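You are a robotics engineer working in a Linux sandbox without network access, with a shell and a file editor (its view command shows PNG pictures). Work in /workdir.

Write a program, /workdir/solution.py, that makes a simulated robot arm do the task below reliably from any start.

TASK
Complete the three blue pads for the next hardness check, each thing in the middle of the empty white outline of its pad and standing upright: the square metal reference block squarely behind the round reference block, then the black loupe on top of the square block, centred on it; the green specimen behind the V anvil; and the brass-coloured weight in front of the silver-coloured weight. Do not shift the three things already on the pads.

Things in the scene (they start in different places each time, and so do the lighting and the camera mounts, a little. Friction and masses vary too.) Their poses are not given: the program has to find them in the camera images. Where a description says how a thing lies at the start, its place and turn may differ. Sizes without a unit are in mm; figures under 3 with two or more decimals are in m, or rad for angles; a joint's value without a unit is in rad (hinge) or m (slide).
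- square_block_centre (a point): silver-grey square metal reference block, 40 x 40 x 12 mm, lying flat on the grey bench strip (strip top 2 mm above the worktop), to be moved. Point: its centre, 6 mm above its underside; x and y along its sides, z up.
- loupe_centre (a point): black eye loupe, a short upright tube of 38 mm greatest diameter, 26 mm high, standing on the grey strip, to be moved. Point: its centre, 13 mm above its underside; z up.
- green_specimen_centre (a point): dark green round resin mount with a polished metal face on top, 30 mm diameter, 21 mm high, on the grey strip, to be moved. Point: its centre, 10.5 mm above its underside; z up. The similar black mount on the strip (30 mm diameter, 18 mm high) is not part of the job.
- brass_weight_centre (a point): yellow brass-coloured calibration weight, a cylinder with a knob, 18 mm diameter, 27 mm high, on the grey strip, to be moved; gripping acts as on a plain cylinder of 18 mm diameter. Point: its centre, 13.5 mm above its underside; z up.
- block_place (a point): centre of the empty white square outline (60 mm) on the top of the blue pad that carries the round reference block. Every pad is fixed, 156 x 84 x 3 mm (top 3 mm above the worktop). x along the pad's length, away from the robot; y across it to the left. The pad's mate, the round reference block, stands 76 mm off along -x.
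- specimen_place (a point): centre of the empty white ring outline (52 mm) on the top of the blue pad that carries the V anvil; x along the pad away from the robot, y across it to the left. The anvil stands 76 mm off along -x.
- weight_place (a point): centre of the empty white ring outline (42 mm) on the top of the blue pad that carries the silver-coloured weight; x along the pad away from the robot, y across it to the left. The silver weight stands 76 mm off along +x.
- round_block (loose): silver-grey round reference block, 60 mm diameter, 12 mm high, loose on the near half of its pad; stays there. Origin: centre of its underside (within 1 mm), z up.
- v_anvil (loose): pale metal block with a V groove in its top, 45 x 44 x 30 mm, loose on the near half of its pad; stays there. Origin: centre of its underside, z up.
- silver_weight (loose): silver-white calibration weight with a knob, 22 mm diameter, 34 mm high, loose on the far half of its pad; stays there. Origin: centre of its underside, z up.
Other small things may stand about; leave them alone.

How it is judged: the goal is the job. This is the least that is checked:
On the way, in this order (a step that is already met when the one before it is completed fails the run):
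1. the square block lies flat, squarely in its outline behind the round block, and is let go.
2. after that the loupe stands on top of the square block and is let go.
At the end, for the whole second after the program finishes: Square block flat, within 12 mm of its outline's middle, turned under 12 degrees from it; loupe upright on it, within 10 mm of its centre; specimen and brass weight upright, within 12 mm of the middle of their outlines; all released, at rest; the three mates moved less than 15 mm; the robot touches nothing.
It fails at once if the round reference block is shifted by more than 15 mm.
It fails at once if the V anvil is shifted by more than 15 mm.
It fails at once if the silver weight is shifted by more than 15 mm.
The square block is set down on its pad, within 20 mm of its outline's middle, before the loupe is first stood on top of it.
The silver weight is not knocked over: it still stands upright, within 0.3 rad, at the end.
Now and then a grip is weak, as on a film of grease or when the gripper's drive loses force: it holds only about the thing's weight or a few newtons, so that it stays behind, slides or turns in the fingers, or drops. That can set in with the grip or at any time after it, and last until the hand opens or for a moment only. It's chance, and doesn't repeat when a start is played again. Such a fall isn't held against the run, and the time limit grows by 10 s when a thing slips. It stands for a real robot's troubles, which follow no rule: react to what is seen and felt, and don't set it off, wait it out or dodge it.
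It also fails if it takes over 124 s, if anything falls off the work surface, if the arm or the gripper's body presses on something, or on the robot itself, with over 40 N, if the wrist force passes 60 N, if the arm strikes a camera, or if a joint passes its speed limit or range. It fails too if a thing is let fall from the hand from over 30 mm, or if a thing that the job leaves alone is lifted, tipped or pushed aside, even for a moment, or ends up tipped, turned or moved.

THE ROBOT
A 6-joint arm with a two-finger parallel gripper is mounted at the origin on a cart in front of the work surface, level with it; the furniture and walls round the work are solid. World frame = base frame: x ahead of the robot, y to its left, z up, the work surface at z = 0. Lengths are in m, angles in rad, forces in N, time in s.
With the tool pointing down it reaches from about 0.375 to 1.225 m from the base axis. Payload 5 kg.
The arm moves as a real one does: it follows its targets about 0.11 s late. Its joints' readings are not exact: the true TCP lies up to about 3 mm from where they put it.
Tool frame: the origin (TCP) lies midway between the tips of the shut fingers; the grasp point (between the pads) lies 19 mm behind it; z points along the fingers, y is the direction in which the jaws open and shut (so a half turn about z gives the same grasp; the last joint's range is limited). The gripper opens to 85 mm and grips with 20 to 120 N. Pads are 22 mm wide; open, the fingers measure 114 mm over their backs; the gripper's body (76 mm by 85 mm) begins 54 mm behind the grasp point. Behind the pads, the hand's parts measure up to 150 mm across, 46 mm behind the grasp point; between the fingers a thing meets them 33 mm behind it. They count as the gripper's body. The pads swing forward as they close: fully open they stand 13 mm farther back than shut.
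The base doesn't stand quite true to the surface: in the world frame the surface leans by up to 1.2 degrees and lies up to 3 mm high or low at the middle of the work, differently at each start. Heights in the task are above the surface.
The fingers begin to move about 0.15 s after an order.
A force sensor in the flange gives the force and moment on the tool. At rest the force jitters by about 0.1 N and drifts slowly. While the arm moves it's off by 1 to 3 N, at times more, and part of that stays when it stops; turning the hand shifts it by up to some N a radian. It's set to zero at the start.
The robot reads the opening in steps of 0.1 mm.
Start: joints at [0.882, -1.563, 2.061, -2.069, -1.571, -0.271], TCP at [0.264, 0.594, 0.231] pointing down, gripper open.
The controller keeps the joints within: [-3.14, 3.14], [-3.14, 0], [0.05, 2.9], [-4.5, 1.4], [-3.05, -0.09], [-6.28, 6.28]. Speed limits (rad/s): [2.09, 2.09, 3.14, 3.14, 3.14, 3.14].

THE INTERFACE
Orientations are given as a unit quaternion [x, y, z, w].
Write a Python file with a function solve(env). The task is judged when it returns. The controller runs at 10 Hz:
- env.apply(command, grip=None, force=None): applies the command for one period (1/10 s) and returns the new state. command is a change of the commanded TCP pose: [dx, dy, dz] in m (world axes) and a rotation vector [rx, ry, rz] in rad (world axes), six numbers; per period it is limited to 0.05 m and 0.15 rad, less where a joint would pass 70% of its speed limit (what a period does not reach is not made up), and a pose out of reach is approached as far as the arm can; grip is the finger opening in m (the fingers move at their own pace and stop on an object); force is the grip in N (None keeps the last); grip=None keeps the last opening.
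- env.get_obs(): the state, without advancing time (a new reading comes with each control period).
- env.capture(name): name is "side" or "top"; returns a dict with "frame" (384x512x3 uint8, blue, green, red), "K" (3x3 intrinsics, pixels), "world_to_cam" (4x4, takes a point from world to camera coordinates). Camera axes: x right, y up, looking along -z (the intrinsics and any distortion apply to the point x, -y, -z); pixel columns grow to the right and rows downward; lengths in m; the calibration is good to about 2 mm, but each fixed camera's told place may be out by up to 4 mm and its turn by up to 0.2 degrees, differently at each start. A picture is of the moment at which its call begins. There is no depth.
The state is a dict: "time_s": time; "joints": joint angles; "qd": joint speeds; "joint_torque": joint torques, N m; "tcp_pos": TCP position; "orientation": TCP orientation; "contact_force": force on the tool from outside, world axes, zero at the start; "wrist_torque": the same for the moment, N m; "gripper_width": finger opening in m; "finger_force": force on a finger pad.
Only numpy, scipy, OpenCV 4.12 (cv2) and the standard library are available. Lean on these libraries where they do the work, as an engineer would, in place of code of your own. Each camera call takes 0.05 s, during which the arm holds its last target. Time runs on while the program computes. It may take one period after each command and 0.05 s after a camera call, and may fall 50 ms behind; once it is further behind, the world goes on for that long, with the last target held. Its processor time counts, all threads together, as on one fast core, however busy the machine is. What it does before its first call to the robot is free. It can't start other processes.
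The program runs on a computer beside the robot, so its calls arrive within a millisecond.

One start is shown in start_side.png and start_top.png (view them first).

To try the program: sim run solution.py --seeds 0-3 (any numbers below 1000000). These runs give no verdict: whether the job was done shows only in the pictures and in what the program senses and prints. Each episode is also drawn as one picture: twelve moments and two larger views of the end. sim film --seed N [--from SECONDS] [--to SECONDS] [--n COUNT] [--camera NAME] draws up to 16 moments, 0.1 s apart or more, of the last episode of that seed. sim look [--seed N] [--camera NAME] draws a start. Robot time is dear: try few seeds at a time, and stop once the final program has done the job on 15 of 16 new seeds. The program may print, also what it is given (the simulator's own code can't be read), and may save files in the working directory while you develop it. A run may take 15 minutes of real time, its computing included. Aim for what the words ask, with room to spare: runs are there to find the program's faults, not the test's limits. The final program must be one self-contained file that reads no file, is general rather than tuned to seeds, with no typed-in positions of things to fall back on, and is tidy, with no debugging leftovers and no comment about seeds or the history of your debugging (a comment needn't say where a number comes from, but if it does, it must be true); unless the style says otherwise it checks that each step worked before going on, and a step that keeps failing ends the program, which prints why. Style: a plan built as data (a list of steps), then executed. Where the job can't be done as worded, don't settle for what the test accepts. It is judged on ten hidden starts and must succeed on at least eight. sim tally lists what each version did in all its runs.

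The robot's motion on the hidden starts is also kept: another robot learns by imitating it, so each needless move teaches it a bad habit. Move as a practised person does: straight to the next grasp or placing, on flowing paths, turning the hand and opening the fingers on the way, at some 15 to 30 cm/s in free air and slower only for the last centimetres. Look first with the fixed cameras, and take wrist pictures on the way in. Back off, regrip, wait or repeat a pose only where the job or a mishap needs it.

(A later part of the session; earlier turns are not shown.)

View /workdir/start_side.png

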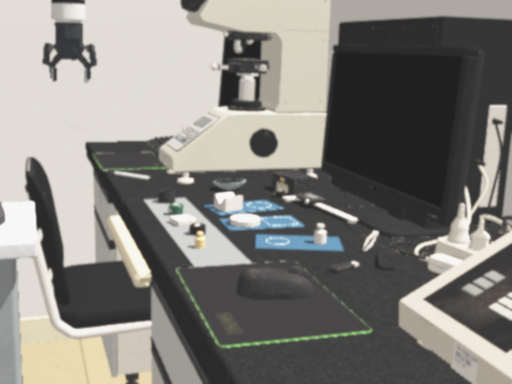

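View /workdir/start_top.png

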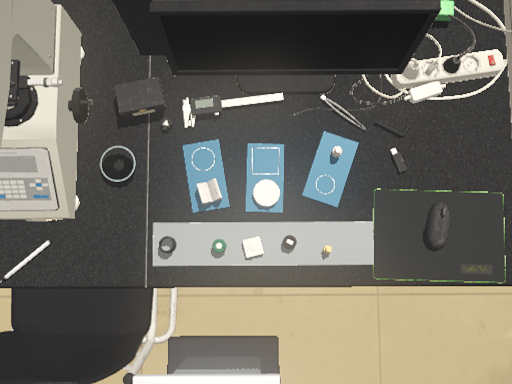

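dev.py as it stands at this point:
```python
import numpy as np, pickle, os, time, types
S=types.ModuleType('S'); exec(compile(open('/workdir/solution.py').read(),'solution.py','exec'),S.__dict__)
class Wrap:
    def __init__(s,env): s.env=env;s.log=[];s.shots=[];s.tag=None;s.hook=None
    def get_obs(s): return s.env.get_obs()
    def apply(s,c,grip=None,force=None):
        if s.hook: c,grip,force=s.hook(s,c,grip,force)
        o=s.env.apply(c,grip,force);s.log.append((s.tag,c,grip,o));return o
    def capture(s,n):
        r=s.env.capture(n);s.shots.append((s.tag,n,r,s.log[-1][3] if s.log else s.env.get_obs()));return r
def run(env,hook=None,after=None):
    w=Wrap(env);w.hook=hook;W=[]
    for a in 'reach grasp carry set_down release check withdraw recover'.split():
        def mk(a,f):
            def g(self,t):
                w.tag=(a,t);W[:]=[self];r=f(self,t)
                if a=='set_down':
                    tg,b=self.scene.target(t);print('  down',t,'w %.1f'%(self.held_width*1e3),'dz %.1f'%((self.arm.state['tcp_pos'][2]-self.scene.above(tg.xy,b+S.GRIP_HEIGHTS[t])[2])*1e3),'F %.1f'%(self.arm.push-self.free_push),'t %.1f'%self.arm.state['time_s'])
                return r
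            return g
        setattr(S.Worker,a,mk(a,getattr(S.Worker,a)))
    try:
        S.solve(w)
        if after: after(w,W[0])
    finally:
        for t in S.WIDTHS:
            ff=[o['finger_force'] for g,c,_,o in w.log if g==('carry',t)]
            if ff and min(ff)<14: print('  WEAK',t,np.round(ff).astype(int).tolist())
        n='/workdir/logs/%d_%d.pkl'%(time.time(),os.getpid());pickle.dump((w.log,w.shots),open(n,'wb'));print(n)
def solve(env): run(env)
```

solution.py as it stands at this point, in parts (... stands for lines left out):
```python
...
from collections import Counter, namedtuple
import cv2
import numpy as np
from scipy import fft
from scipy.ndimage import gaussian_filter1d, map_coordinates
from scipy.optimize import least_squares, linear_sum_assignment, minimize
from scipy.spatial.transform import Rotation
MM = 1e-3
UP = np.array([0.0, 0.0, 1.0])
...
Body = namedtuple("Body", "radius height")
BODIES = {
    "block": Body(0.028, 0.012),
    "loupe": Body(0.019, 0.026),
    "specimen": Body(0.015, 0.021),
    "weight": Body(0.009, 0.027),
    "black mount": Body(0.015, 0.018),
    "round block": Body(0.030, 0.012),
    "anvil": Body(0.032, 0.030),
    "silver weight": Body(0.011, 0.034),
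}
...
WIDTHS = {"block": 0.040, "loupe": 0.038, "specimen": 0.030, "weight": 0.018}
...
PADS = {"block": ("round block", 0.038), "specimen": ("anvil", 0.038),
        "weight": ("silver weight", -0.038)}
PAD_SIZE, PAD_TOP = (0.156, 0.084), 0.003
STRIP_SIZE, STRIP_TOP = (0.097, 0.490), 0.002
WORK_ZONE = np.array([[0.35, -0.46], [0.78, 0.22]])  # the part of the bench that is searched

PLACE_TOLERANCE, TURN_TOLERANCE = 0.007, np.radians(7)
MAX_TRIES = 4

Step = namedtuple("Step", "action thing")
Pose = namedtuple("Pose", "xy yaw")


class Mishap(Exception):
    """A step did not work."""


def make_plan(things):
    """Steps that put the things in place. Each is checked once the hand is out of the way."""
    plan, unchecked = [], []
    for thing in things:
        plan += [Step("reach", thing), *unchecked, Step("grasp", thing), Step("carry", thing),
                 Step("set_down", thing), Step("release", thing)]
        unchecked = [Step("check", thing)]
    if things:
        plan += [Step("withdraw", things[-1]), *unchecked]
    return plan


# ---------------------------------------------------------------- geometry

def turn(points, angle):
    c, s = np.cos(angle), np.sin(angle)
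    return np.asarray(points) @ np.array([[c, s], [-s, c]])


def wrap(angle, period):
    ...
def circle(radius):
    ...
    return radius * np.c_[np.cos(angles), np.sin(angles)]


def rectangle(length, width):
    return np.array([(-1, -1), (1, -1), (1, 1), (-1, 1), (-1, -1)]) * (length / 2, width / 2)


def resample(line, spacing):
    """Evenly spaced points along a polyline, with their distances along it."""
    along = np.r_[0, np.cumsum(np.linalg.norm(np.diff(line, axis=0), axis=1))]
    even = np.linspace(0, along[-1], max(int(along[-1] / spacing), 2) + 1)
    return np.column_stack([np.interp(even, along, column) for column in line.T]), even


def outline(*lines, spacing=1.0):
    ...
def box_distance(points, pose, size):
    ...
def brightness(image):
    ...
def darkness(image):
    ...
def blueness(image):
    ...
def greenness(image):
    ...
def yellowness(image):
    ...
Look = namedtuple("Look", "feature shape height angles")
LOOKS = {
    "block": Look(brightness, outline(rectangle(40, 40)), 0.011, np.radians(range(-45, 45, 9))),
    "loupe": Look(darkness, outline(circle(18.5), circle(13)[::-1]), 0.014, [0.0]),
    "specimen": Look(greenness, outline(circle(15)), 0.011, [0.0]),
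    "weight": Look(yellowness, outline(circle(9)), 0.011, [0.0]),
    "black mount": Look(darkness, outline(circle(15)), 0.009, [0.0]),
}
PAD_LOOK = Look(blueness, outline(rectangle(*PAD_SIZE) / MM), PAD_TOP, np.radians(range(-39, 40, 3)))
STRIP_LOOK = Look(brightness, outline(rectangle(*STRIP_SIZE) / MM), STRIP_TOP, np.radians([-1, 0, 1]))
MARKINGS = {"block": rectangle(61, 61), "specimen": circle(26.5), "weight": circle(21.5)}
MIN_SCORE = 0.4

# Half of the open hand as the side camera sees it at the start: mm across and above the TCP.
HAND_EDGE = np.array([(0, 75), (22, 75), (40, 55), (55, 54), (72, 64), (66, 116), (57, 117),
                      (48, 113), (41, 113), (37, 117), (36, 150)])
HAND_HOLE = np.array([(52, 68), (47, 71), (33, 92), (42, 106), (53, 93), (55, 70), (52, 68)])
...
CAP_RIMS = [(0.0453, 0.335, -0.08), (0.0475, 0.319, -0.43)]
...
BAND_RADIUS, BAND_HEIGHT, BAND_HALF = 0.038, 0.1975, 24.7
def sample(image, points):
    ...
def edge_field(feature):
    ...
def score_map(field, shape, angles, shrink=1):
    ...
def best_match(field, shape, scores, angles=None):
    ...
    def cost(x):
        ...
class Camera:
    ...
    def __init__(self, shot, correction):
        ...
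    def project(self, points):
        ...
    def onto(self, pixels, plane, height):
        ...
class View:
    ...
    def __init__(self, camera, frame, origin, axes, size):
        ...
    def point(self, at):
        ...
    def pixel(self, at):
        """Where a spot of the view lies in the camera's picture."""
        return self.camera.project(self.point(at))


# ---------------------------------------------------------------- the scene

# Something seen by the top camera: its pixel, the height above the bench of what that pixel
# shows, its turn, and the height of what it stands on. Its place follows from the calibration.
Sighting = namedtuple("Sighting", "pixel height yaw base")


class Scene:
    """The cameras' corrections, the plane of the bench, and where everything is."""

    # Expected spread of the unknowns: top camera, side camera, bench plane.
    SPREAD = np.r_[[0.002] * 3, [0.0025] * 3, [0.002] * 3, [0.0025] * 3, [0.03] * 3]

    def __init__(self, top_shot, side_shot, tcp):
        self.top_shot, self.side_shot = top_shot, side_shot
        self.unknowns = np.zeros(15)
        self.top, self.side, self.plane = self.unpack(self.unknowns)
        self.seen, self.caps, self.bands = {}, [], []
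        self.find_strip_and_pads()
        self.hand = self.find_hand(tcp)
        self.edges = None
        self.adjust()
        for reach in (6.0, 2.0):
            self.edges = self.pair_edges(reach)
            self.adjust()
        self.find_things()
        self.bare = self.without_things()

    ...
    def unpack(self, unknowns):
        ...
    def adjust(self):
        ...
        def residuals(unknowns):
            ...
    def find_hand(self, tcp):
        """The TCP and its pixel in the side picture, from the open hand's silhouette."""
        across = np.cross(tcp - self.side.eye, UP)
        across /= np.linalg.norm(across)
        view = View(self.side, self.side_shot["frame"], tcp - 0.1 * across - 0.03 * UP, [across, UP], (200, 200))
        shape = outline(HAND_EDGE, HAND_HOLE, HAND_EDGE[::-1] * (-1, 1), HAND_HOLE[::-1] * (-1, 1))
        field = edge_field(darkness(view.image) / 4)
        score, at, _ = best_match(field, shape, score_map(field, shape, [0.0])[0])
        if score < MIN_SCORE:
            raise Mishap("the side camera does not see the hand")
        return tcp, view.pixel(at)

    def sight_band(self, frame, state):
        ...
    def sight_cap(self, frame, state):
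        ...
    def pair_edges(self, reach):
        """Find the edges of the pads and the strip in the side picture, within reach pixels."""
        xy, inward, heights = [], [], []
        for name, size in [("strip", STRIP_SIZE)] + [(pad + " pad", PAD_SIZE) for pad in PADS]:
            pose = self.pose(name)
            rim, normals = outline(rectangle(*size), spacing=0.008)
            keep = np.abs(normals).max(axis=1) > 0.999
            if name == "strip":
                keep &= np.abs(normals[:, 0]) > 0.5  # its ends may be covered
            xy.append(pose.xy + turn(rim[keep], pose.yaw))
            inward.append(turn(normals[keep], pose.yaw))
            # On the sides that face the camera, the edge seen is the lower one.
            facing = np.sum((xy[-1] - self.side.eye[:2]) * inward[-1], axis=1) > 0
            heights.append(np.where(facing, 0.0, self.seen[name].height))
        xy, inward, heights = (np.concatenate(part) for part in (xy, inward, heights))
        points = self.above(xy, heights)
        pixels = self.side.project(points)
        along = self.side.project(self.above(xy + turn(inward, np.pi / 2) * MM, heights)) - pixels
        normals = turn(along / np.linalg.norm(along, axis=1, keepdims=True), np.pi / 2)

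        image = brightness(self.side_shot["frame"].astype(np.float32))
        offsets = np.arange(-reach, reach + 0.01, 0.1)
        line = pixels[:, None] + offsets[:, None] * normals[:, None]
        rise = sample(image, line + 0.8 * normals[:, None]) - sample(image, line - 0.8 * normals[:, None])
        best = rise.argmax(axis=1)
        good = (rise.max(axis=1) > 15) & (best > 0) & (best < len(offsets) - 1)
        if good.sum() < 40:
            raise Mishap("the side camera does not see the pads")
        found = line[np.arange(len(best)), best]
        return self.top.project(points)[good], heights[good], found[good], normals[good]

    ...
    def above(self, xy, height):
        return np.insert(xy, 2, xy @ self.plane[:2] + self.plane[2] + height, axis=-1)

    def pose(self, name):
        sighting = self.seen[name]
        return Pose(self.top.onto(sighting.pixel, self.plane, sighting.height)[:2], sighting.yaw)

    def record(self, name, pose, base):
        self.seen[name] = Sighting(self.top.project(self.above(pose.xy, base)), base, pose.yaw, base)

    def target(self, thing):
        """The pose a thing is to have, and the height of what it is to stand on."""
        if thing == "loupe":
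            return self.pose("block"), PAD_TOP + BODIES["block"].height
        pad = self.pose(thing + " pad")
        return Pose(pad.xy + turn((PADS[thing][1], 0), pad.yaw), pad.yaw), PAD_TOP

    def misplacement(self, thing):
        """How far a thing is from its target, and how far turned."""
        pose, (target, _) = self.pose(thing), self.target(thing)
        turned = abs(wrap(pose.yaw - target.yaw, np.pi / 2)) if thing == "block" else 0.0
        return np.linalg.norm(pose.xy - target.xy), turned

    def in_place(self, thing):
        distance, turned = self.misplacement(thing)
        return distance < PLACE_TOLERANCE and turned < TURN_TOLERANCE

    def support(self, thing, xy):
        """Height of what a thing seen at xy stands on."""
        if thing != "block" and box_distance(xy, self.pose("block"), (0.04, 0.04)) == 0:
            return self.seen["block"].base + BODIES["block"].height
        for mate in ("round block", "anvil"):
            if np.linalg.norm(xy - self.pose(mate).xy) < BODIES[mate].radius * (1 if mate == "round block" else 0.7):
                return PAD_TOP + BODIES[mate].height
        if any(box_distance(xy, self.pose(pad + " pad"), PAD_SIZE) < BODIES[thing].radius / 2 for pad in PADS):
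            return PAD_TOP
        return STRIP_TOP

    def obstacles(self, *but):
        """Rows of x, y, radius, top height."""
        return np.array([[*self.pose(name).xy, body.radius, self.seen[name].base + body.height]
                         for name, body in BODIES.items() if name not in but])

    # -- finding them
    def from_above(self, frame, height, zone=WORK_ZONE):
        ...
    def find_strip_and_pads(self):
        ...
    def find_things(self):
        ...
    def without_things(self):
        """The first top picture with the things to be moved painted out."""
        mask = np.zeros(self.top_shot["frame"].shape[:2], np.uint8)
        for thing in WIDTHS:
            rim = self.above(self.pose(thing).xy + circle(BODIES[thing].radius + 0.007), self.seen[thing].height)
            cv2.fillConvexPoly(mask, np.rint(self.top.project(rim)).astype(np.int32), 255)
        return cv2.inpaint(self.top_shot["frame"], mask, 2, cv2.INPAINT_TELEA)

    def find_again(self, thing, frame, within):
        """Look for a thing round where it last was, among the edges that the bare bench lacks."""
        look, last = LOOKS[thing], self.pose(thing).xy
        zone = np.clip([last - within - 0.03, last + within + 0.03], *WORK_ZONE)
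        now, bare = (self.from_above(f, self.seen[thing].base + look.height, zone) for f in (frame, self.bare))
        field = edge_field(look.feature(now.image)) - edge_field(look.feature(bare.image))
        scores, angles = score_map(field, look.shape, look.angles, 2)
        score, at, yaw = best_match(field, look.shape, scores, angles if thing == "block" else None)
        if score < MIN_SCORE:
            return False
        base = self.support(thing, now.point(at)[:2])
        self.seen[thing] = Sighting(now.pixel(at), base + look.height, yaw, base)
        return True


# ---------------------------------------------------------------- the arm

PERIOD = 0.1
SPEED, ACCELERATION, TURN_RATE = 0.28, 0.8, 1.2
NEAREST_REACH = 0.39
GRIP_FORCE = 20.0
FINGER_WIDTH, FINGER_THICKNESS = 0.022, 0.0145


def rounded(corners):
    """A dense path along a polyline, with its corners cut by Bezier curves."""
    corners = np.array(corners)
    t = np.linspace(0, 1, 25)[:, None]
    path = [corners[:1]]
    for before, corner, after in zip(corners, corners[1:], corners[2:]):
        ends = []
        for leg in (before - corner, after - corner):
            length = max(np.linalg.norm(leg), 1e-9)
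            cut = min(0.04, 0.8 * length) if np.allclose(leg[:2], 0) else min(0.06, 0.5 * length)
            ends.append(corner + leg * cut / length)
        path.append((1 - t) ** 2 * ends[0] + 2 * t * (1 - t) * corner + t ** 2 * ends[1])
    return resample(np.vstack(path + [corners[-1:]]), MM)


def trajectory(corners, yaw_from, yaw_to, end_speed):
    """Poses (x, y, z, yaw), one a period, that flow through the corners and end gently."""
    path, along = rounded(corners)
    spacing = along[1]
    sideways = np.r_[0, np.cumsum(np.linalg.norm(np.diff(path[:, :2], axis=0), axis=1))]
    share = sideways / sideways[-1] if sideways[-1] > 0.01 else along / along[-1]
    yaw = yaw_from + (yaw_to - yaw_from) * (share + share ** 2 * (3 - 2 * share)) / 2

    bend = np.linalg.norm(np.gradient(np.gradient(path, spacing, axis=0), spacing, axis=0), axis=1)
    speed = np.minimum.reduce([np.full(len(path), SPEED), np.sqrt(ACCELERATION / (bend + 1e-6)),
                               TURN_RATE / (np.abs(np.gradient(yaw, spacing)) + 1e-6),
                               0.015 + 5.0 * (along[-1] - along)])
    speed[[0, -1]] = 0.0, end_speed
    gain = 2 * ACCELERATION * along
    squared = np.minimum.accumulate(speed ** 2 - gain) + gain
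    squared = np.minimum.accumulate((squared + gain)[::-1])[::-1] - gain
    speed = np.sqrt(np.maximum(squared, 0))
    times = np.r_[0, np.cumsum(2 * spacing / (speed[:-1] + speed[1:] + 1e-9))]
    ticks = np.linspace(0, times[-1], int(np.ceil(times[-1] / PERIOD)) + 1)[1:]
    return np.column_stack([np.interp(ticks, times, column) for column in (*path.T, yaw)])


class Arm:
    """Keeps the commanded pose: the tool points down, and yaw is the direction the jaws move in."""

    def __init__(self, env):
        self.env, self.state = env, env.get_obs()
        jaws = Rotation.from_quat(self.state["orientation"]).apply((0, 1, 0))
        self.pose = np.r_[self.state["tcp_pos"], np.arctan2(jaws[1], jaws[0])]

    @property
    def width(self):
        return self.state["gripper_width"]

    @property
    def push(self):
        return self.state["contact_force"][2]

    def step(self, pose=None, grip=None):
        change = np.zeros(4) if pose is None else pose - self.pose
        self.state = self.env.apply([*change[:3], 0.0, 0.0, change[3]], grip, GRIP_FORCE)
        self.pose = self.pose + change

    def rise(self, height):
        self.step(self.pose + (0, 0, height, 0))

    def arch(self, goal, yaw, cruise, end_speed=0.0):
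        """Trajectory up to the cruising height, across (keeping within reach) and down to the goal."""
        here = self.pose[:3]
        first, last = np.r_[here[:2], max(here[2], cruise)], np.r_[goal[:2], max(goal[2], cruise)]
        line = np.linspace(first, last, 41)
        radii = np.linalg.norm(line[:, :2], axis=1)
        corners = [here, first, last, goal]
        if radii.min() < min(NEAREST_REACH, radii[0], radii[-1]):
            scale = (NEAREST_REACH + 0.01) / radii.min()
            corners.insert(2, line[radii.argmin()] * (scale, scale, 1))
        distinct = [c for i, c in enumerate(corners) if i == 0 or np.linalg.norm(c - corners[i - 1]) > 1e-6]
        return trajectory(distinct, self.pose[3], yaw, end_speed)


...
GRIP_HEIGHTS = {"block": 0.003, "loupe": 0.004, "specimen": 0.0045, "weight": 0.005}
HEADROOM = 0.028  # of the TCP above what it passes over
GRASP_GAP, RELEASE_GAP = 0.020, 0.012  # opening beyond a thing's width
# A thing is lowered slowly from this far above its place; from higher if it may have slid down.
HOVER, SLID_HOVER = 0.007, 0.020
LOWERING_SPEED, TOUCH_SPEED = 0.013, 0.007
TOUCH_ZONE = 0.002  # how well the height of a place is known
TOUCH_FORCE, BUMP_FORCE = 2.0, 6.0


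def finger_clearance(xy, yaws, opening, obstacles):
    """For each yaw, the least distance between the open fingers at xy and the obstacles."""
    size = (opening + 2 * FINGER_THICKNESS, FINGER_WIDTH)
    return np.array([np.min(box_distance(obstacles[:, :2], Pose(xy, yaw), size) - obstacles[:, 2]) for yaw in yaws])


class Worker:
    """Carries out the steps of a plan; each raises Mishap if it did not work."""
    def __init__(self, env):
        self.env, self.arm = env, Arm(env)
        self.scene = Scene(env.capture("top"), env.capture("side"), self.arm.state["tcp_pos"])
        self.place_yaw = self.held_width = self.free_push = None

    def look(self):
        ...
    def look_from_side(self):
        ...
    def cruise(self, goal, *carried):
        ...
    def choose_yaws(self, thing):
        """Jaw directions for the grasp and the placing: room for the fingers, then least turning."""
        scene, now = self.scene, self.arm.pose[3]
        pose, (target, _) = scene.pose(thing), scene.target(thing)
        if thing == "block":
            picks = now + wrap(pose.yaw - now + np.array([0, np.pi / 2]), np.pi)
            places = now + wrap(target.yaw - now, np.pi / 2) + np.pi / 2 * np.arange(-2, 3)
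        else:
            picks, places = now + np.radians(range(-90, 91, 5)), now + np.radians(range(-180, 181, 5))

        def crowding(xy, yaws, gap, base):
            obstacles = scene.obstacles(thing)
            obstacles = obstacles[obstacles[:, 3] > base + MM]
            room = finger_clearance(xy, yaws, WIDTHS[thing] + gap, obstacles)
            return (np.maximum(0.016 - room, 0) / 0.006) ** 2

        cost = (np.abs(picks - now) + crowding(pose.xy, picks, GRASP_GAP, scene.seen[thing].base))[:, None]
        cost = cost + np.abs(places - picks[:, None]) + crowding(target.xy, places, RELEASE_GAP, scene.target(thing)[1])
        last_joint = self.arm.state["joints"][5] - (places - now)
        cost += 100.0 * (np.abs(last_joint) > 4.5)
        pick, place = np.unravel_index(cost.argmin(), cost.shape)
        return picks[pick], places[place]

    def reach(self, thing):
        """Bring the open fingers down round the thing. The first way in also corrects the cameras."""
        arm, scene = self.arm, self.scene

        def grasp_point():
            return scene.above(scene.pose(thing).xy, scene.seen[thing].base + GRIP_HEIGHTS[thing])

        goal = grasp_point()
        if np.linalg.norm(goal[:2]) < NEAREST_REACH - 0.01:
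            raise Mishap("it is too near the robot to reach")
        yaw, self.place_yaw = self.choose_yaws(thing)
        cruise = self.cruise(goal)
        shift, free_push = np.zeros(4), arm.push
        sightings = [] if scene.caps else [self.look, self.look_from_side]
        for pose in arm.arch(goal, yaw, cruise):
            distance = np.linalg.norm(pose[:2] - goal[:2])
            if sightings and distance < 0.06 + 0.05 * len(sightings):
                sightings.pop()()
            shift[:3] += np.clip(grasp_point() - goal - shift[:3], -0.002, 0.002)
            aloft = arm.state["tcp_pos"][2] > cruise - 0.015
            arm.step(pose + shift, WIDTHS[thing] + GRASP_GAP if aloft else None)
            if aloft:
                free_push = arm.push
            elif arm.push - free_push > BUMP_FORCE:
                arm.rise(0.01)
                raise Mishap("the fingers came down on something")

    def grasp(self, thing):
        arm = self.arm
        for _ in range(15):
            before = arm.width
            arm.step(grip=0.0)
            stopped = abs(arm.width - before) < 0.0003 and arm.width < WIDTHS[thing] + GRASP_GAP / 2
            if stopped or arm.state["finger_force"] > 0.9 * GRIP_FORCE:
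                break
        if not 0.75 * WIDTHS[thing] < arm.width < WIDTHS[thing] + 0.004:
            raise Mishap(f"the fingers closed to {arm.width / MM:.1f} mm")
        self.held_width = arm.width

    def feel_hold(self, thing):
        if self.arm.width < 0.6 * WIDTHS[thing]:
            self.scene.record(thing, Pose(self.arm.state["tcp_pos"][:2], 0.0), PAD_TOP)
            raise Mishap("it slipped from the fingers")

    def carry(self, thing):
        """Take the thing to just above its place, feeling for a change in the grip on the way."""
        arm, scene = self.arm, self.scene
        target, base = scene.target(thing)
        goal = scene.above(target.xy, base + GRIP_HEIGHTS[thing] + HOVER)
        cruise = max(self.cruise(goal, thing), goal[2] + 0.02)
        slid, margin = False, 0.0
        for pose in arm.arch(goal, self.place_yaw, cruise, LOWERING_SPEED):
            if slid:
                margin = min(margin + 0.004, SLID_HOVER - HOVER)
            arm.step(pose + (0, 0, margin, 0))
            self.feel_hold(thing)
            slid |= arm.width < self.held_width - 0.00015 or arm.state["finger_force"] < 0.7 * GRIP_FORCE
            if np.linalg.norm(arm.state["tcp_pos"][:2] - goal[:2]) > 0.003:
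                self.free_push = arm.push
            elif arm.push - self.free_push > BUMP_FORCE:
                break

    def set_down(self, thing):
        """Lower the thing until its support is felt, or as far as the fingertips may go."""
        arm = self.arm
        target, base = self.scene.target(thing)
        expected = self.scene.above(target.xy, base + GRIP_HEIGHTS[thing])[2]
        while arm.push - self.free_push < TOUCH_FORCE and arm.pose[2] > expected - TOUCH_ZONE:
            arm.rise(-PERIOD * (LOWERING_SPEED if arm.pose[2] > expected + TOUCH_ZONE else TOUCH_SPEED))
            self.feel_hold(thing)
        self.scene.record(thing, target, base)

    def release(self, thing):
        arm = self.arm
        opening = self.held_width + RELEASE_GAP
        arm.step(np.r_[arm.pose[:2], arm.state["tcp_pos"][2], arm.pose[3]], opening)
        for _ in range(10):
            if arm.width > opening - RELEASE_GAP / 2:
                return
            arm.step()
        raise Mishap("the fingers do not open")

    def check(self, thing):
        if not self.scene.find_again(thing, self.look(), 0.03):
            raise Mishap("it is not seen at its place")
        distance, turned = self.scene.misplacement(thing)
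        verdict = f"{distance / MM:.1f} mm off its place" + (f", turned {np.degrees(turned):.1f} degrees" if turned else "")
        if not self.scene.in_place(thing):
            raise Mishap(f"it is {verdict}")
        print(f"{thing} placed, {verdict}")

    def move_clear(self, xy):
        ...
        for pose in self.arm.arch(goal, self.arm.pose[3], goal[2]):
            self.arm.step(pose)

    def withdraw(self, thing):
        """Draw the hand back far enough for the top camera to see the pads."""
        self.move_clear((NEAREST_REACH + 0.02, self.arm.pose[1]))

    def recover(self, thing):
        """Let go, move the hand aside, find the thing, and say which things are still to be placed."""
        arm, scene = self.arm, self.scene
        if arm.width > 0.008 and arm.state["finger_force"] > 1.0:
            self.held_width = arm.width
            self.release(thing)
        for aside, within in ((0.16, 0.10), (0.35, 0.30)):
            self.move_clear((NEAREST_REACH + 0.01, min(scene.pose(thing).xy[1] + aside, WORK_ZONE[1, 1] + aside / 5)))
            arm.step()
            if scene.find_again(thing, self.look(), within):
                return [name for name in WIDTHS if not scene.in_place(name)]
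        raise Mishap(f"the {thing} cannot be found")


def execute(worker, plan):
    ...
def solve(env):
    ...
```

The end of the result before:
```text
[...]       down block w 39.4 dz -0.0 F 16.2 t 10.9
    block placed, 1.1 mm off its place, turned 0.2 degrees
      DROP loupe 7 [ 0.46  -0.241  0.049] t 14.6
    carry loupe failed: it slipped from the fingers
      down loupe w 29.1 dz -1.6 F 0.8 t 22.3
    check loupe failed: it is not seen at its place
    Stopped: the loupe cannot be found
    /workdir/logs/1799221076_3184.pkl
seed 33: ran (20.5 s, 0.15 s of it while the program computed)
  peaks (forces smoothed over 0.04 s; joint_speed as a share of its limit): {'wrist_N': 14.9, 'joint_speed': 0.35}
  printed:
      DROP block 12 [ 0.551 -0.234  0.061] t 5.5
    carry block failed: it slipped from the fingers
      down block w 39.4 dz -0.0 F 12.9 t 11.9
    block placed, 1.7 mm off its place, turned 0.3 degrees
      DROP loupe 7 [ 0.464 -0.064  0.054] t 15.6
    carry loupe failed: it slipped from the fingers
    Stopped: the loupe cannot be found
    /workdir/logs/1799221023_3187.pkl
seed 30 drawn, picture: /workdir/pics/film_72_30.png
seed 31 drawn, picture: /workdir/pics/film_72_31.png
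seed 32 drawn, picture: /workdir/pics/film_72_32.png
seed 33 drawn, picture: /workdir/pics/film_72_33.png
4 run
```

```bash
cd /workdir; cat > v8.py <<'E'
import pickle,cv2,numpy as np,sys
t=[]
for f in sys.argv[1:]:
    L,sh=pickle.load(open(f,'rb'))
    fs=[(tag,c) for tag,n,c,o in sh if tag and tag[0]=='recover' and n=='top'][-3:]
    while len(fs)<3: fs.append(fs[-1])
    r=[]
    for tag,c in fs:
        im=cv2.resize(c['frame'][110:300,130:400],None,fx=2.3,fy=2.3,interpolation=cv2.INTER_CUBIC);cv2.putText(im,tag[1],(5,20),0,.7,(0,255,255),2);r.append(im)
    t.append(np.hstack(r))
cv2.imwrite('m.png',np.vstack(t))
E
python3 v8.py logs/1799221127_3181.pkl logs/1799221097_3186.pkl logs/1799221076_3184.pkl logs/1799221023_3187.pkl
```

View /workdir/m.png

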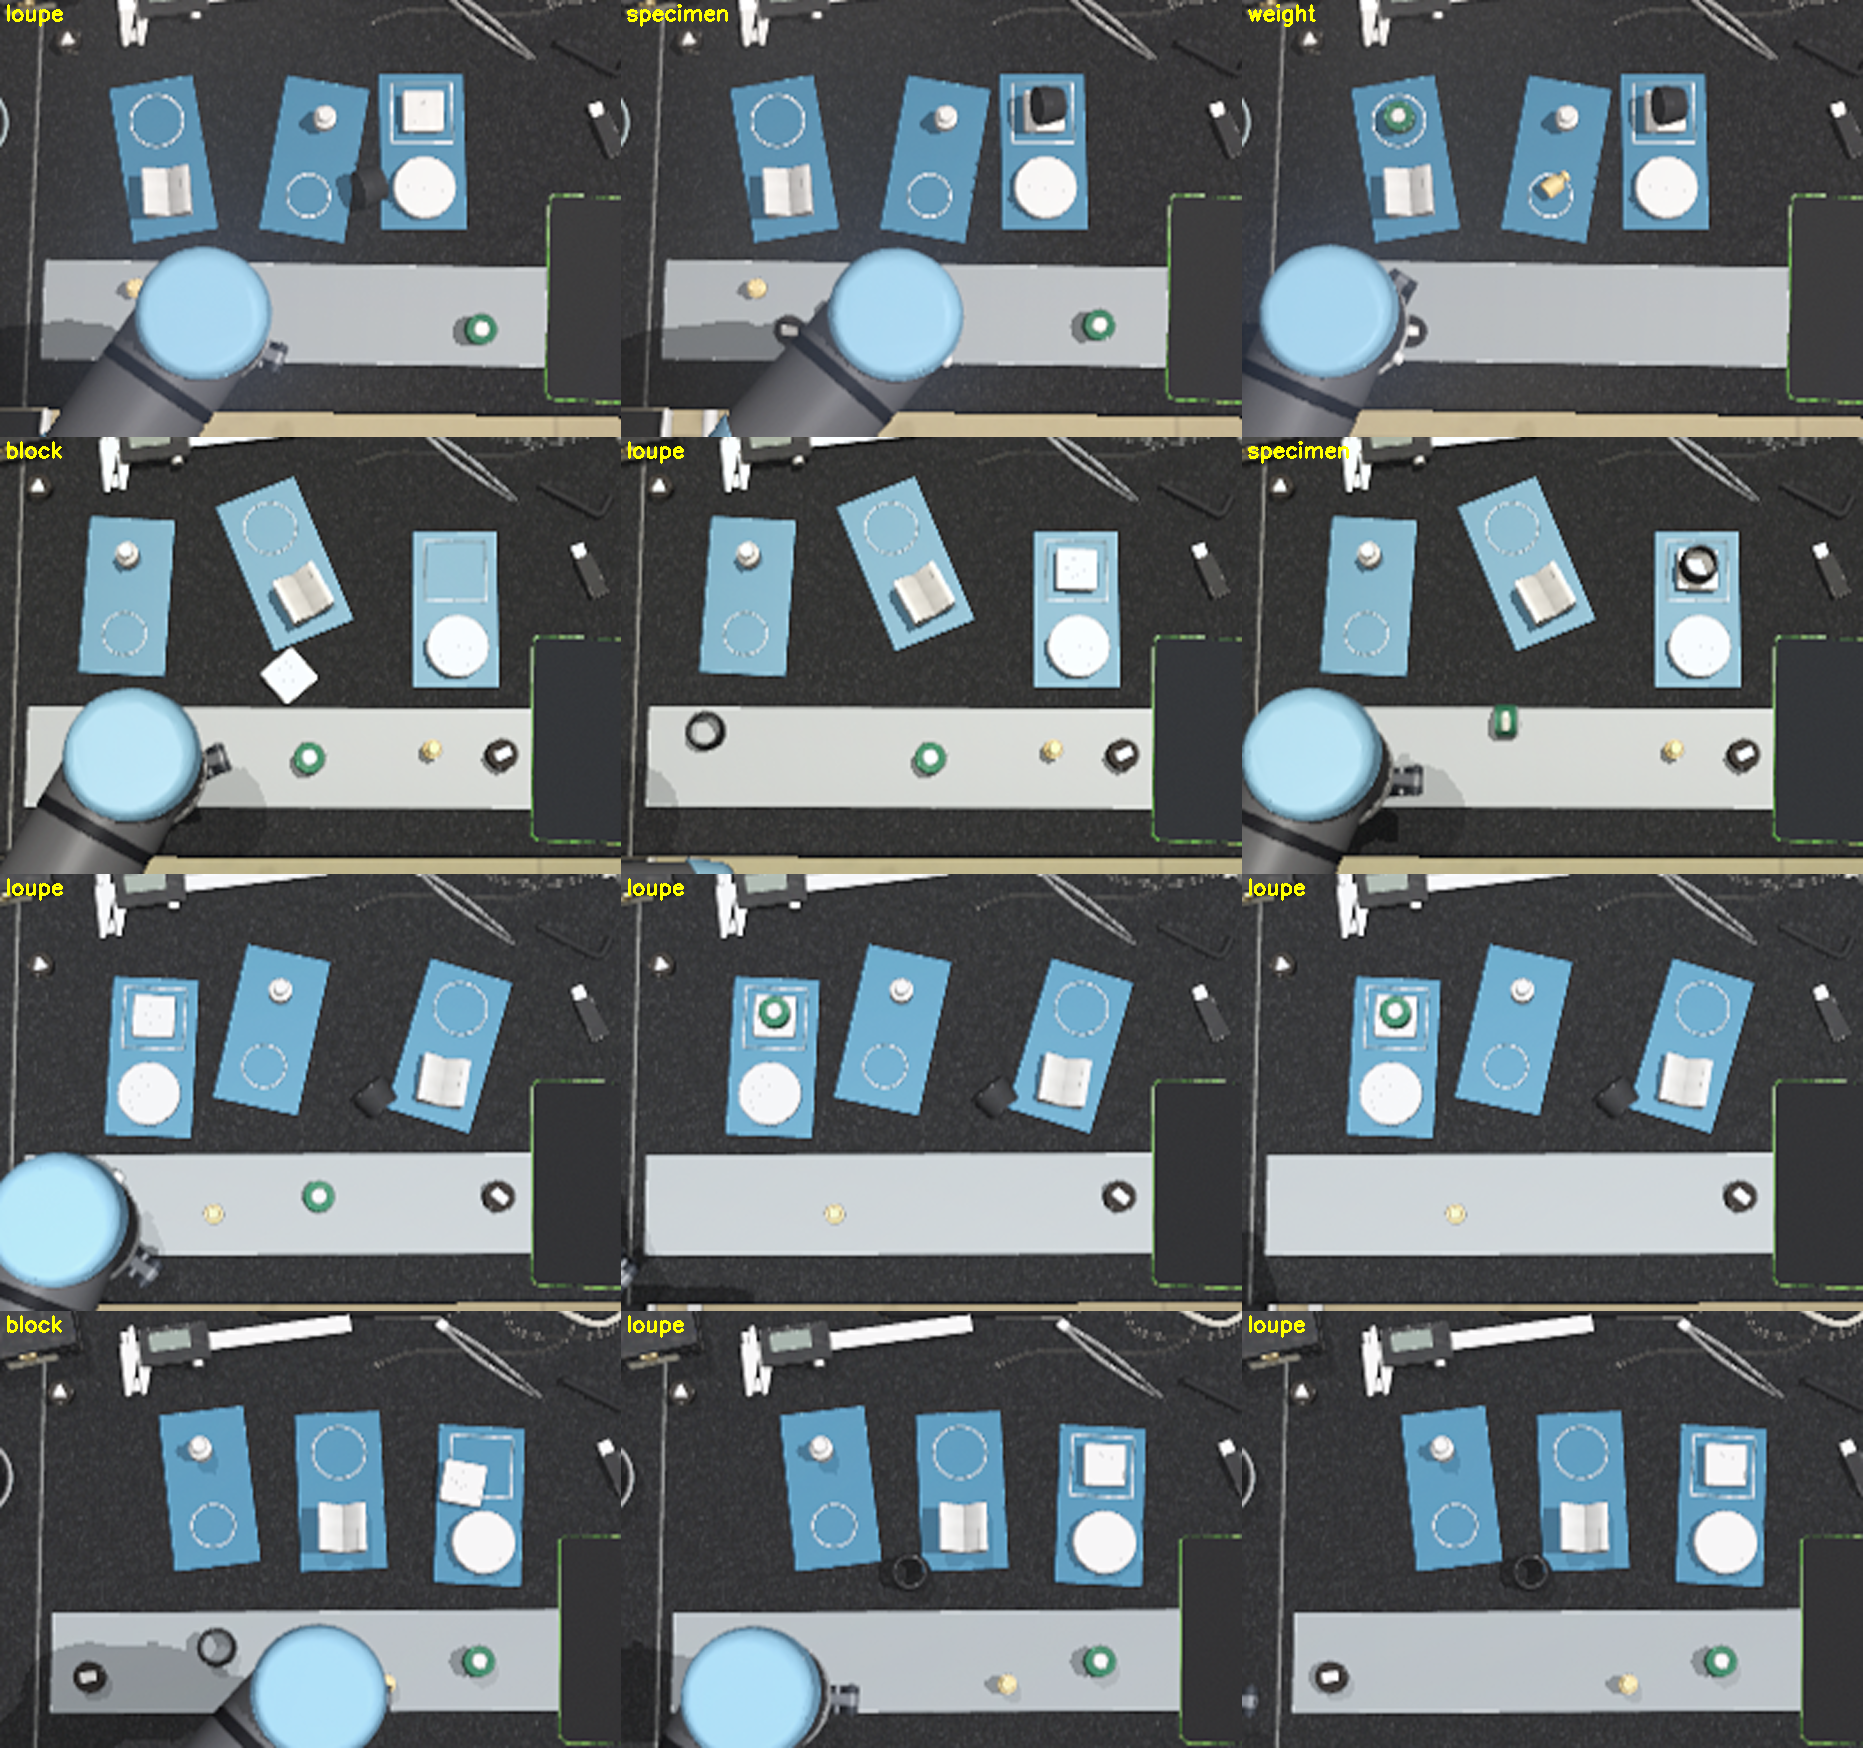

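```bash
cd /workdir; cp solution.py s_v1.py; python3 - <<'E'
s=open('solution.py').read()
def cut(a,b,new):
    global s
    i=s.index(a);j=s.index(b,i) if b else len(s);s=s[:i]+new+s[j:]
def rep(a,b):
    global s
    assert a in s,a
    s=s.replace(a,b)

rep("MAX_TRIES = 4\n","MAX_TRIES, MAX_PLANS = 4, 14\n")
cut("def make_plan(","# ---------------------------------------------------------------- geometry",'''def make_plan(scene):
    """The steps to do next: all that is left of the job, or first the righting of a toppled thing."""
    things = [thing for thing in WIDTHS if not scene.in_place(thing)]
    for thing in things:
        if scene.seen[thing].posture != "upright":
            fetch = ("lean_in", "grasp", "turn_over") if scene.ready_to_turn(thing) else ("reach", "grasp", "carry")
            return [Step(action, thing) for action in (*fetch, "set_down", "release", "find")]

    plan, unchecked = [], []  # a thing is checked once the hand is out of the camera's way
    for thing in things:
        plan += [Step("reach", thing), *unchecked, Step("grasp", thing), Step("carry", thing),
                 Step("set_down", thing), Step("release", thing)]
        unchecked = [Step("check", thing)]
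    if things:
        plan += [Step("withdraw", things[-1]), *unchecked]
    return plan


''')
rep('''def resample(''','''def mirrored(half):
    """The closed outline of which the half with y < 0 is given."""
    half = np.array(half)
    return np.vstack([half, half[::-1] * (1, -1), half[:1]])


def resample(''')
rep('''PAD_LOOK = ''','''# The round things on their sides, with their tops towards +x.
FULL_TURN = np.radians(range(0, 360, 15))
LYING_LOOKS = {
    "loupe": Look(darkness, outline(mirrored([(-13, -18.5), (13, -14.5)])), 0.017, FULL_TURN),
    "specimen": Look(greenness, outline(rectangle(21, 30)), 0.015, FULL_TURN[:12]),
    "weight": Look(yellowness, outline(mirrored([(-13.5, -9), (5, -9), (6, -5), (13.5, -5)])), 0.009, FULL_TURN),
}
PAD_LOOK = ''')
rep('''# shows, its turn, and the height of what it stands on. Its place follows from the calibration.
Sighting = namedtuple("Sighting", "pixel height yaw base")''','''# shows, its turn, the height of what it rests on, and whether it is upright, lying or inverted.
# Its place follows from the calibration.
Sighting = namedtuple("Sighting", "pixel height yaw base posture", defaults=["upright"])''')
rep("        self.find_strip_and_pads()\n","        self.handled = set()  # things not seen since the hand last had them\n        self.find_strip_and_pads()\n")
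cut("    def record(","    def target(",'''    def expect(self, thing, pose, base):
        """Note where the hand has left a thing."""
        pixel = self.top.project(self.above(pose.xy, base))
        self.seen[thing] = self.seen[thing]._replace(pixel=pixel, height=base, yaw=pose.yaw, base=base)
        self.handled.add(thing)

''')
rep('''        """The pose a thing is to have, and the height of what it is to stand on."""
''','''        """The pose a thing is to be brought to, and the height of what it is to rest on."""
        if self.seen[thing].posture != "upright":
            return self.turning_place(thing), STRIP_TOP
''')
rep('''    def misplacement(''','''    def turning_place(self, thing):
        """The freest spot on the middle of the strip, where the hand can lean both ways along it."""
        strip, obstacles = self.pose("strip"), self.obstacles(thing)
        spots = strip.xy + np.outer(np.arange(-0.16, 0.11, 0.01), (0, 1))
        room = (np.linalg.norm(spots[:, None] - obstacles[:, :2], axis=2) - obstacles[:, 2]).min(axis=1)
        preference = np.minimum(room, 0.07) - 0.02 * np.linalg.norm(spots - self.pose(thing).xy, axis=1)
        return Pose(spots[preference.argmax()], np.pi / 2)

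    def ready_to_turn(self, thing):
        pose, place = self.pose(thing), self.turning_place(thing)
        aligned = self.seen[thing].posture == "inverted" or abs(wrap(pose.yaw - place.yaw, np.pi)) < 0.4
        return aligned and np.linalg.norm(pose.xy - place.xy) < 0.025

    def misplacement(''')
rep("return distance < PLACE_TOLERANCE and turned < TURN_TOLERANCE",'return self.seen[thing].posture == "upright" and distance < PLACE_TOLERANCE and turned < TURN_TOLERANCE')
cut("    def support(","    def obstacles(",'''    def support(self, thing, xy):
        """Height of what a thing seen at xy rests on."""
        for other, radius in (("block", 0.020), ("round block", 0.030), ("anvil", 0.022)):
            if other != thing and np.linalg.norm(xy - self.pose(other).xy) < radius:
                return self.seen[other].base + BODIES[other].height
        if any(box_distance(xy, self.pose(pad + " pad"), PAD_SIZE) < BODIES[thing].radius / 2 for pad in PADS):
            return PAD_TOP
        return STRIP_TOP if box_distance(xy, self.pose("strip"), STRIP_SIZE) < BODIES[thing].radius else 0.001

''')
cut("    def find_again(","# ---------------------------------------------------------------- the arm",'''    def find_again(self, thing, frame, within):
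        """Look for a thing, upright or lying, round where it last was, in what differs from the bare bench."""
        last = self.pose(thing).xy
        zone = np.clip([last - within - 0.03, last + within + 0.03], *WORK_ZONE)
        now, bare = (self.from_above(f, self.seen[thing].base + LOOKS[thing].height, zone) for f in (frame, self.bare))
        feature = LOOKS[thing].feature
        field = edge_field(150 * (feature(np.log(now.image + 10)) - feature(np.log(bare.image + 10))))
        matches = []
        for posture, looks in (("upright", LOOKS), ("lying", LYING_LOOKS)):
            if thing in looks:
                look = looks[thing]
                scores, angles = score_map(field, look.shape, look.angles, 2)
                for other in set(LOOKS) - {thing, "block"}:
                    cv2.circle(scores, tuple(int(n) for n in (self.pose(other).xy - zone[0]) / MM), 20, -1.0, -1)
                match = best_match(field, look.shape, scores, angles if len(look.angles) > 1 else None)
                matches.append((*match, posture, look.height))
        score, at, yaw, posture, height = max(matches, key=lambda match: match[0])
        if score < MIN_SCORE:
            return False
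        base = self.support(thing, now.point(at)[:2])
        self.seen[thing] = Sighting(now.pixel(at), base + height, yaw, base, posture)
        if thing == "specimen" and posture == "upright" and not self.metal_face_up(frame):
            self.seen[thing] = self.seen[thing]._replace(posture="inverted")
        self.handled.discard(thing)
        return True

    def metal_face_up(self, frame):
        top = self.seen["specimen"].base + BODIES["specimen"].height
        red = frame[..., 2].astype(np.float32)
        middle, rim = (np.median(sample(red, self.top.project(self.above(self.pose("specimen").xy + circle(r), top))))
                       for r in (0.002, 0.011))
        return middle > 1.3 * rim


''')
rep("SPEED, ACCELERATION, TURN_RATE = 0.28, 0.8, 1.2","SPEED, ACCELERATION = 0.28, 0.8\nTURN_RATES = np.array([1.2, 0.6])  # of yaw and lean")
cut("def trajectory(","    bend = ",'''def trajectory(corners, angles_from, angles_to, end_speed):
    """Poses (x, y, z, yaw, lean), one a period, that flow through the corners and end gently."""
    path, along = rounded(corners)
    spacing = along[1]
    sideways = np.r_[0, np.cumsum(np.linalg.norm(np.diff(path[:, :2], axis=0), axis=1))]
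    share = sideways / sideways[-1] if sideways[-1] > 0.01 else along / along[-1]
    angles = angles_from + np.outer((share + ease(share)) / 2, angles_to - angles_from)

''')
rep("TURN_RATE / (np.abs(np.gradient(yaw, spacing)) + 1e-6),","(TURN_RATES / (np.abs(np.gradient(angles, spacing, axis=0)) + 1e-6)).min(axis=1),")
rep("(*path.T, yaw)","(*path.T, *angles.T)")
rep("def rounded(","def ease(share):\n    return share ** 2 * (3 - 2 * share)\n\n\ndef rounded(")
cut("class Arm:","        line = np.linspace(first",'''class Arm:
    """Keeps the commanded pose: x, y, z, yaw (the direction the jaws move in) and lean about that direction."""

    def __init__(self, env):
        self.env, self.state = env, env.get_obs()
        jaws = Rotation.from_quat(self.state["orientation"]).apply((0, 1, 0))
        self.pose = np.r_[self.state["tcp_pos"], np.arctan2(jaws[1], jaws[0]), 0.0]

    @property
    def width(self):
        return self.state["gripper_width"]

    @property
    def push(self):
        return self.state["contact_force"][2]

    def step(self, pose=None, grip=None):
        pose = self.pose if pose is None else pose
        rotation = Rotation.from_euler("ZX", pose[3:]) * Rotation.from_euler("ZX", self.pose[3:]).inv()
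        self.state = self.env.apply([*(pose - self.pose)[:3], *rotation.as_rotvec()], grip, GRIP_FORCE)
        self.pose = pose

    def rise(self, height, grip=None):
        self.step(self.pose + height * RAISE, grip)

    def arch(self, goal, yaw, cruise, lean=0.0, end_speed=0.0):
        """Trajectory up to the cruising height, across (keeping within reach) and down to the goal."""
        here = self.pose[:3]
        first, last = np.r_[here[:2], max(here[2], cruise)], np.r_[goal[:2], max(goal[2], cruise)]
''')
rep("self.pose[3], yaw, end_speed)","self.pose[3:], np.array([yaw, lean]), end_speed)")
rep("PERIOD = 0.1\n","PERIOD = 0.1\nRAISE = np.array([0.0, 0.0, 1.0, 0.0, 0.0])\n")
rep("TOUCH_FORCE, BUMP_FORCE = 2.0, 6.0\n","""TOUCH_FORCE, BUMP_FORCE = 2.0, 6.0
# To turn a thing over, the hand leans this far each way, with the TCP this far from both the
# side the thing rests on and the side it is to rest on.
LEAN, LEAN_INSET = np.pi / 4, 0.012
""")
rep("self.place_yaw = self.held_width = self.free_push = None","self.place_yaw = self.held_width = self.free_push = self.rest_height = None")
rep('''        pose, (target, _) = scene.pose(thing), scene.target(thing)
        if thing == "block":''','''        pose, (target, base) = scene.pose(thing), scene.target(thing)
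        if scene.seen[thing].posture == "lying":
            picks = now + wrap(pose.yaw - now + np.array([np.pi / 2]), np.pi)
            places = picks + wrap(target.yaw - pose.yaw, np.pi)
        elif thing == "block":''')
rep("RELEASE_GAP, scene.target(thing)[1])","RELEASE_GAP, base)")
rep("def crowding(xy, yaws, gap, base):","def crowding(xy, yaws, gap, floor):");rep("obstacles[:, 3] > base + MM","obstacles[:, 3] > floor + MM")
cut("    def reach(","    def grasp(",'''    def come_down(self, thing, offset, height, yaw, lean=0.0):
        """Bring the open fingers down round the thing. The first way in also corrects the cameras."""
        arm, scene = self.arm, self.scene

        def grasp_point():
            return scene.above(scene.pose(thing).xy + offset, scene.seen[thing].base + height)

        goal = grasp_point()
        if np.linalg.norm(goal[:2]) < NEAREST_REACH - 0.01:
            raise Mishap("it is too near the robot to reach")
        cruise = self.cruise(goal)
        shift, free_push = np.zeros(5), arm.push
        sightings = [] if scene.caps else [self.look, self.look_from_side]
        for pose in arm.arch(goal, yaw, cruise, lean):
            if sightings and np.linalg.norm(pose[:2] - goal[:2]) < 0.06 + 0.05 * len(sightings):
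                sightings.pop()()
            shift[:3] += np.clip(grasp_point() - goal - shift[:3], -0.002, 0.002)
            aloft = arm.state["tcp_pos"][2] > cruise - 0.015
            arm.step(pose + shift, WIDTHS[thing] + GRASP_GAP if aloft else None)
            if aloft:
                free_push = arm.push
            elif arm.push - free_push > BUMP_FORCE:
                arm.rise(0.01)
                raise Mishap("the fingers came down on something")

    def reach(self, thing):
        yaw, self.place_yaw = self.choose_yaws(thing)
        self.come_down(thing, np.zeros(2), GRIP_HEIGHTS[thing], yaw)

    def lean_in(self, thing):
        """Reach for a toppled thing with the hand leaning over the side that is to come on top."""
        lying, body = self.scene.seen[thing].posture == "lying", BODIES[thing]
        heading = self.scene.pose(thing).yaw if lying else np.pi / 2
        yaw = self.arm.pose[3] + wrap(heading - np.pi / 2 - self.arm.pose[3], np.pi)
        offset = turn((LEAN_INSET - (body.height / 2 if lying else body.radius), 0), heading)
        self.come_down(thing, offset, LEAN_INSET, yaw, -LEAN * np.sign(np.sin(heading - yaw)))

''')
rep('''            self.scene.record(thing, Pose(self.arm.state["tcp_pos"][:2], 0.0), PAD_TOP)''','''            self.scene.expect(thing, Pose(self.arm.state["tcp_pos"][:2], 0.0), PAD_TOP)''')
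rep("arm.arch(goal, self.place_yaw, cruise, LOWERING_SPEED)","arm.arch(goal, self.place_yaw, cruise, end_speed=LOWERING_SPEED)")
rep("pose + (0, 0, margin, 0)","pose + margin * RAISE")
cut("                break\n\n    def set_down(","        for _ in range(10):",'''                break
        self.rest_height = goal[2] - HOVER
        scene.expect(thing, target, base)

    def turn_over(self, thing):
        """Lift the thing a little and swing the leaning hand to the other side."""
        arm, start = self.arm, self.arm.pose
        end = start * (1, 1, 1, 1, -1) + HOVER * RAISE
        for share in ease(np.linspace(0, 1, 29)[1:]):
            arm.step(start + share * (end - start) + 0.02 * np.sin(np.pi * share) * RAISE)
            self.feel_hold(thing)
        self.free_push, self.rest_height = arm.push, start[2]

    def set_down(self, thing):
        """Lower the thing until its support is felt, or as far as the fingertips may go."""
        arm = self.arm
        while arm.push - self.free_push < TOUCH_FORCE and arm.pose[2] > self.rest_height - TOUCH_ZONE:
            near = arm.pose[2] < self.rest_height + TOUCH_ZONE
            arm.rise(-PERIOD * (TOUCH_SPEED if near else LOWERING_SPEED))
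            self.feel_hold(thing)

    def release(self, thing):
        arm = self.arm
        opening = self.held_width + RELEASE_GAP
        arm.rise(arm.state["tcp_pos"][2] - arm.pose[2], opening)
''')
rep('''            raise Mishap("it is not seen at its place")
''','''            raise Mishap("it is not seen at its place")
        if self.scene.seen[thing].posture != "upright":
            raise Mishap(f"it is {self.scene.seen[thing].posture}")
''')
cut("    def recover(",None,'''    def find(self, thing):
        """Move the hand aside, empty, and look for the thing and for any other not seen since it was handled."""
        arm, scene = self.arm, self.scene
        if arm.width > 0.008 and arm.state["finger_force"] > 1.0:
            self.held_width = arm.width
            self.release(thing)
        missing = scene.handled | {thing}
        for aside, within in ((0.16, 0.10), (0.35, 0.25)):
            left = min(max(scene.pose(name).xy[1] for name in missing) + aside, WORK_ZONE[1, 1] + aside / 5)
            self.move_clear((NEAREST_REACH + 0.01, left))
            arm.step()
            frame = self.look()
            missing = {name for name in missing if not scene.find_again(name, frame, within)}
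            if not missing:
                return
        raise GivingUp(f"the {' and the '.join(missing)} cannot be found")


def execute(worker):
    """Run plans until nothing is left to do. A mishap ends a plan, and the next starts from a new look."""
    failures = Counter()
    for _ in range(MAX_PLANS):
        plan = make_plan(worker.scene)
        if not plan:
            return
        for action, thing in plan:
            try:
                getattr(worker, action)(thing)
            except Mishap as mishap:
                print(f"{action} {thing} failed: {mishap}")
                failures[thing] += 1
                if failures[thing] >= MAX_TRIES:
                    raise GivingUp(f"the {thing} failed {MAX_TRIES} times") from mishap
                worker.find(thing)
                break
    raise GivingUp(f"the job is not done after {MAX_PLANS} plans")


def solve(env):
    try:
        execute(Worker(env))
    except (Mishap, GivingUp) as reason:
        print(f"Stopped: {reason}")
    else:
        print("All three pads are complete.")
''')
rep('''    """A step did not work."""
''','''    """A step did not work."""


class GivingUp(Exception):
    """The job cannot be finished."""
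''')
i=s.index("class Scene");j=s.index("class Arm")
s=s[:i]+s[i:j].replace("raise Mishap","raise GivingUp")+s[j:]
open('solution.py','w').write(s)
d=open('dev.py').read().replace("withdraw recover","withdraw find lean_in turn_over")
d=d.replace("tg,b=self.scene.target(t);","").replace("self.scene.above(tg.xy,b+S.GRIP_HEIGHTS[t])[2]","self.rest_height")
d=d.replace("                return r\n","                if a=='find': print('  found',t,self.scene.pose(t).xy.round(3),self.scene.seen[t].posture,round(np.degrees(self.scene.seen[t].yaw)),'t %.1f'%self.arm.state['time_s'])\n                return r\n")
open('dev.py','w').write(d)
E
cat > v9.py <<'E'
import pickle,glob,cv2,numpy as np,sys
import solution as S
sc=[];bm=S.best_match
def w(*a):
    r=bm(*a);sc.append(round(r[0],2));return r
S.best_match=w;T=[];show=sys.argv[1]
for f in sys.argv[2:]:
    L,sh=pickle.load(open(f,'rb'));sh=[x for x in sh]
    k=[i for i,x in enumerate(sh) if x[1]=='side'][0];s=S.Scene(sh[k-1][2],sh[k][2],sh[k][3]['tcp_pos']);out=[]
    for tag,n,c,o in sh[k+1:]:
        (s.sight_band if n=='side' else s.sight_cap)(c['frame'],o);t=tag[1]
        if tag[0] in('check','recover','find'):
            last=[x[3] for x in L if x[0][1]==t and x[0][0] in('carry','grasp','set_down') and x[3]['time_s']<=o['time_s']][-1]
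            s.expect(t,S.Pose(last['tcp_pos'][:2],0),.015 if t=='loupe' and tag[0]=='check' else .003);sc.clear()
            ok=s.find_again(t,c['frame'],.03 if tag[0]=='check' else .1);q=s.seen[t];out.append(f"{t[:2]}{sc}{q.posture[:2] if ok else 'NO'}".replace('np.float64','').replace('(','').replace(')',''))
            if tag[0]!='check' or show=='all':
                p=s.pose(t);v=s.from_above(c['frame'],q.height,np.array([p.xy-.04,p.xy+.0401]));l=(S.LYING_LOOKS if q.posture=='lying' else S.LOOKS)[t]
                im=cv2.resize(v.image.astype(np.uint8),None,fx=3,fy=3,interpolation=cv2.INTER_CUBIC)
                for z in (S.turn(l.shape[0],p.yaw)+40)[::3]*3+1: cv2.circle(im,tuple(np.rint(z).astype(int).tolist()),1,(0,0,255),-1)
                cv2.putText(im,out[-1],(2,14),0,.5,(0,255,255));T.append(im)
    print(f[5:],*out)
if T:
    T+=[T[0]*0]*(-len(T)%7);cv2.imwrite('m.png',np.vstack([np.hstack(T[i:i+7]) for i in range(0,len(T),7)]))
E
python3 v9.py x logs/17992203* logs/17992204* logs/17992205* logs/17992206* logs/1799221*
```

View /workdir/m.png

```text
1799220312_2922.pkl bl[0.8]up lo[0.92, 0.52]up sp[0.75, 0.41]up we[0.81, 0.38]up
1799220317_2921.pkl bl[0.75]up lo[0.94, 0.56]up sp[0.77, 0.44]up we[0.81, 0.39]up
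1799220318_2919.pkl bl[0.82]up lo[0.92, 0.56]up sp[0.77, 0.46]up we[0.82, 0.39]up
1799220319_2917.pkl bl[0.82]up lo[0.93, 0.53]up sp[0.76, 0.45]up we[0.81, 0.42]up
1799220446_2957.pkl bl[0.81]up lo[0.92, 0.56]up sp[0.78, 0.45]up we[0.81, 0.45]up
1799220482_2966.pkl bl[0.8]up lo[0.91, 0.5]up sp[0.76, 0.46]up we[0.82, 0.43]up
1799220495_2963.pkl bl[0.78]up lo[0.94, 0.48]up sp[0.79, 0.46]up we[0.81, 0.39]up
1799220512_2960.pkl bl[0.68]up lo[0.91, 0.55]up sp[0.74, 0.41]up we[0.78, 0.37]up
1799220626_2998.pkl bl[0.8]up lo[0.92, 0.55]up sp[0.79, 0.45]up we[0.83, 0.43]up
1799220631_3022.pkl bl[0.83]up lo[0.9, 0.57]up sp[0.76, 0.44]up we[0.82, 0.43]up
1799220649_3012.pkl bl[0.79]up lo[0.92, 0.51]up sp[0.79, 0.43]up we[0.81, 0.38]up
1799220663_3030.pkl bl[0.8]up lo[0.92, 0.5]up sp[0.7, 0.36]up we[0.8, 0.39]up
1799221023_3187.pkl bl[0.8]up bl[0.79]up lo[0.4, 0.54]ly lo[0.39, 0.55]ly
1799221076_3184.pkl bl[0.7]up bl[0.71]up lo[0.44, 0.4]up lo[0.29, 0.63]ly lo[0.35, 0.64]ly lo[0.35, 0.64]ly
1799221097_3186.pkl bl[0.92]up bl[0.77]up lo[0.93, 0.5]up lo[0.93, 0.6]up sp[0.52, 0.74]ly
1799221127_3181.pkl bl[0.77]up bl[0.82]up lo[0.33, 0.63]ly lo[0.68, 0.62]up sp[0.75, 0.45]up sp[0.7, 0.4]up we[0.64, 0.74]ly
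```

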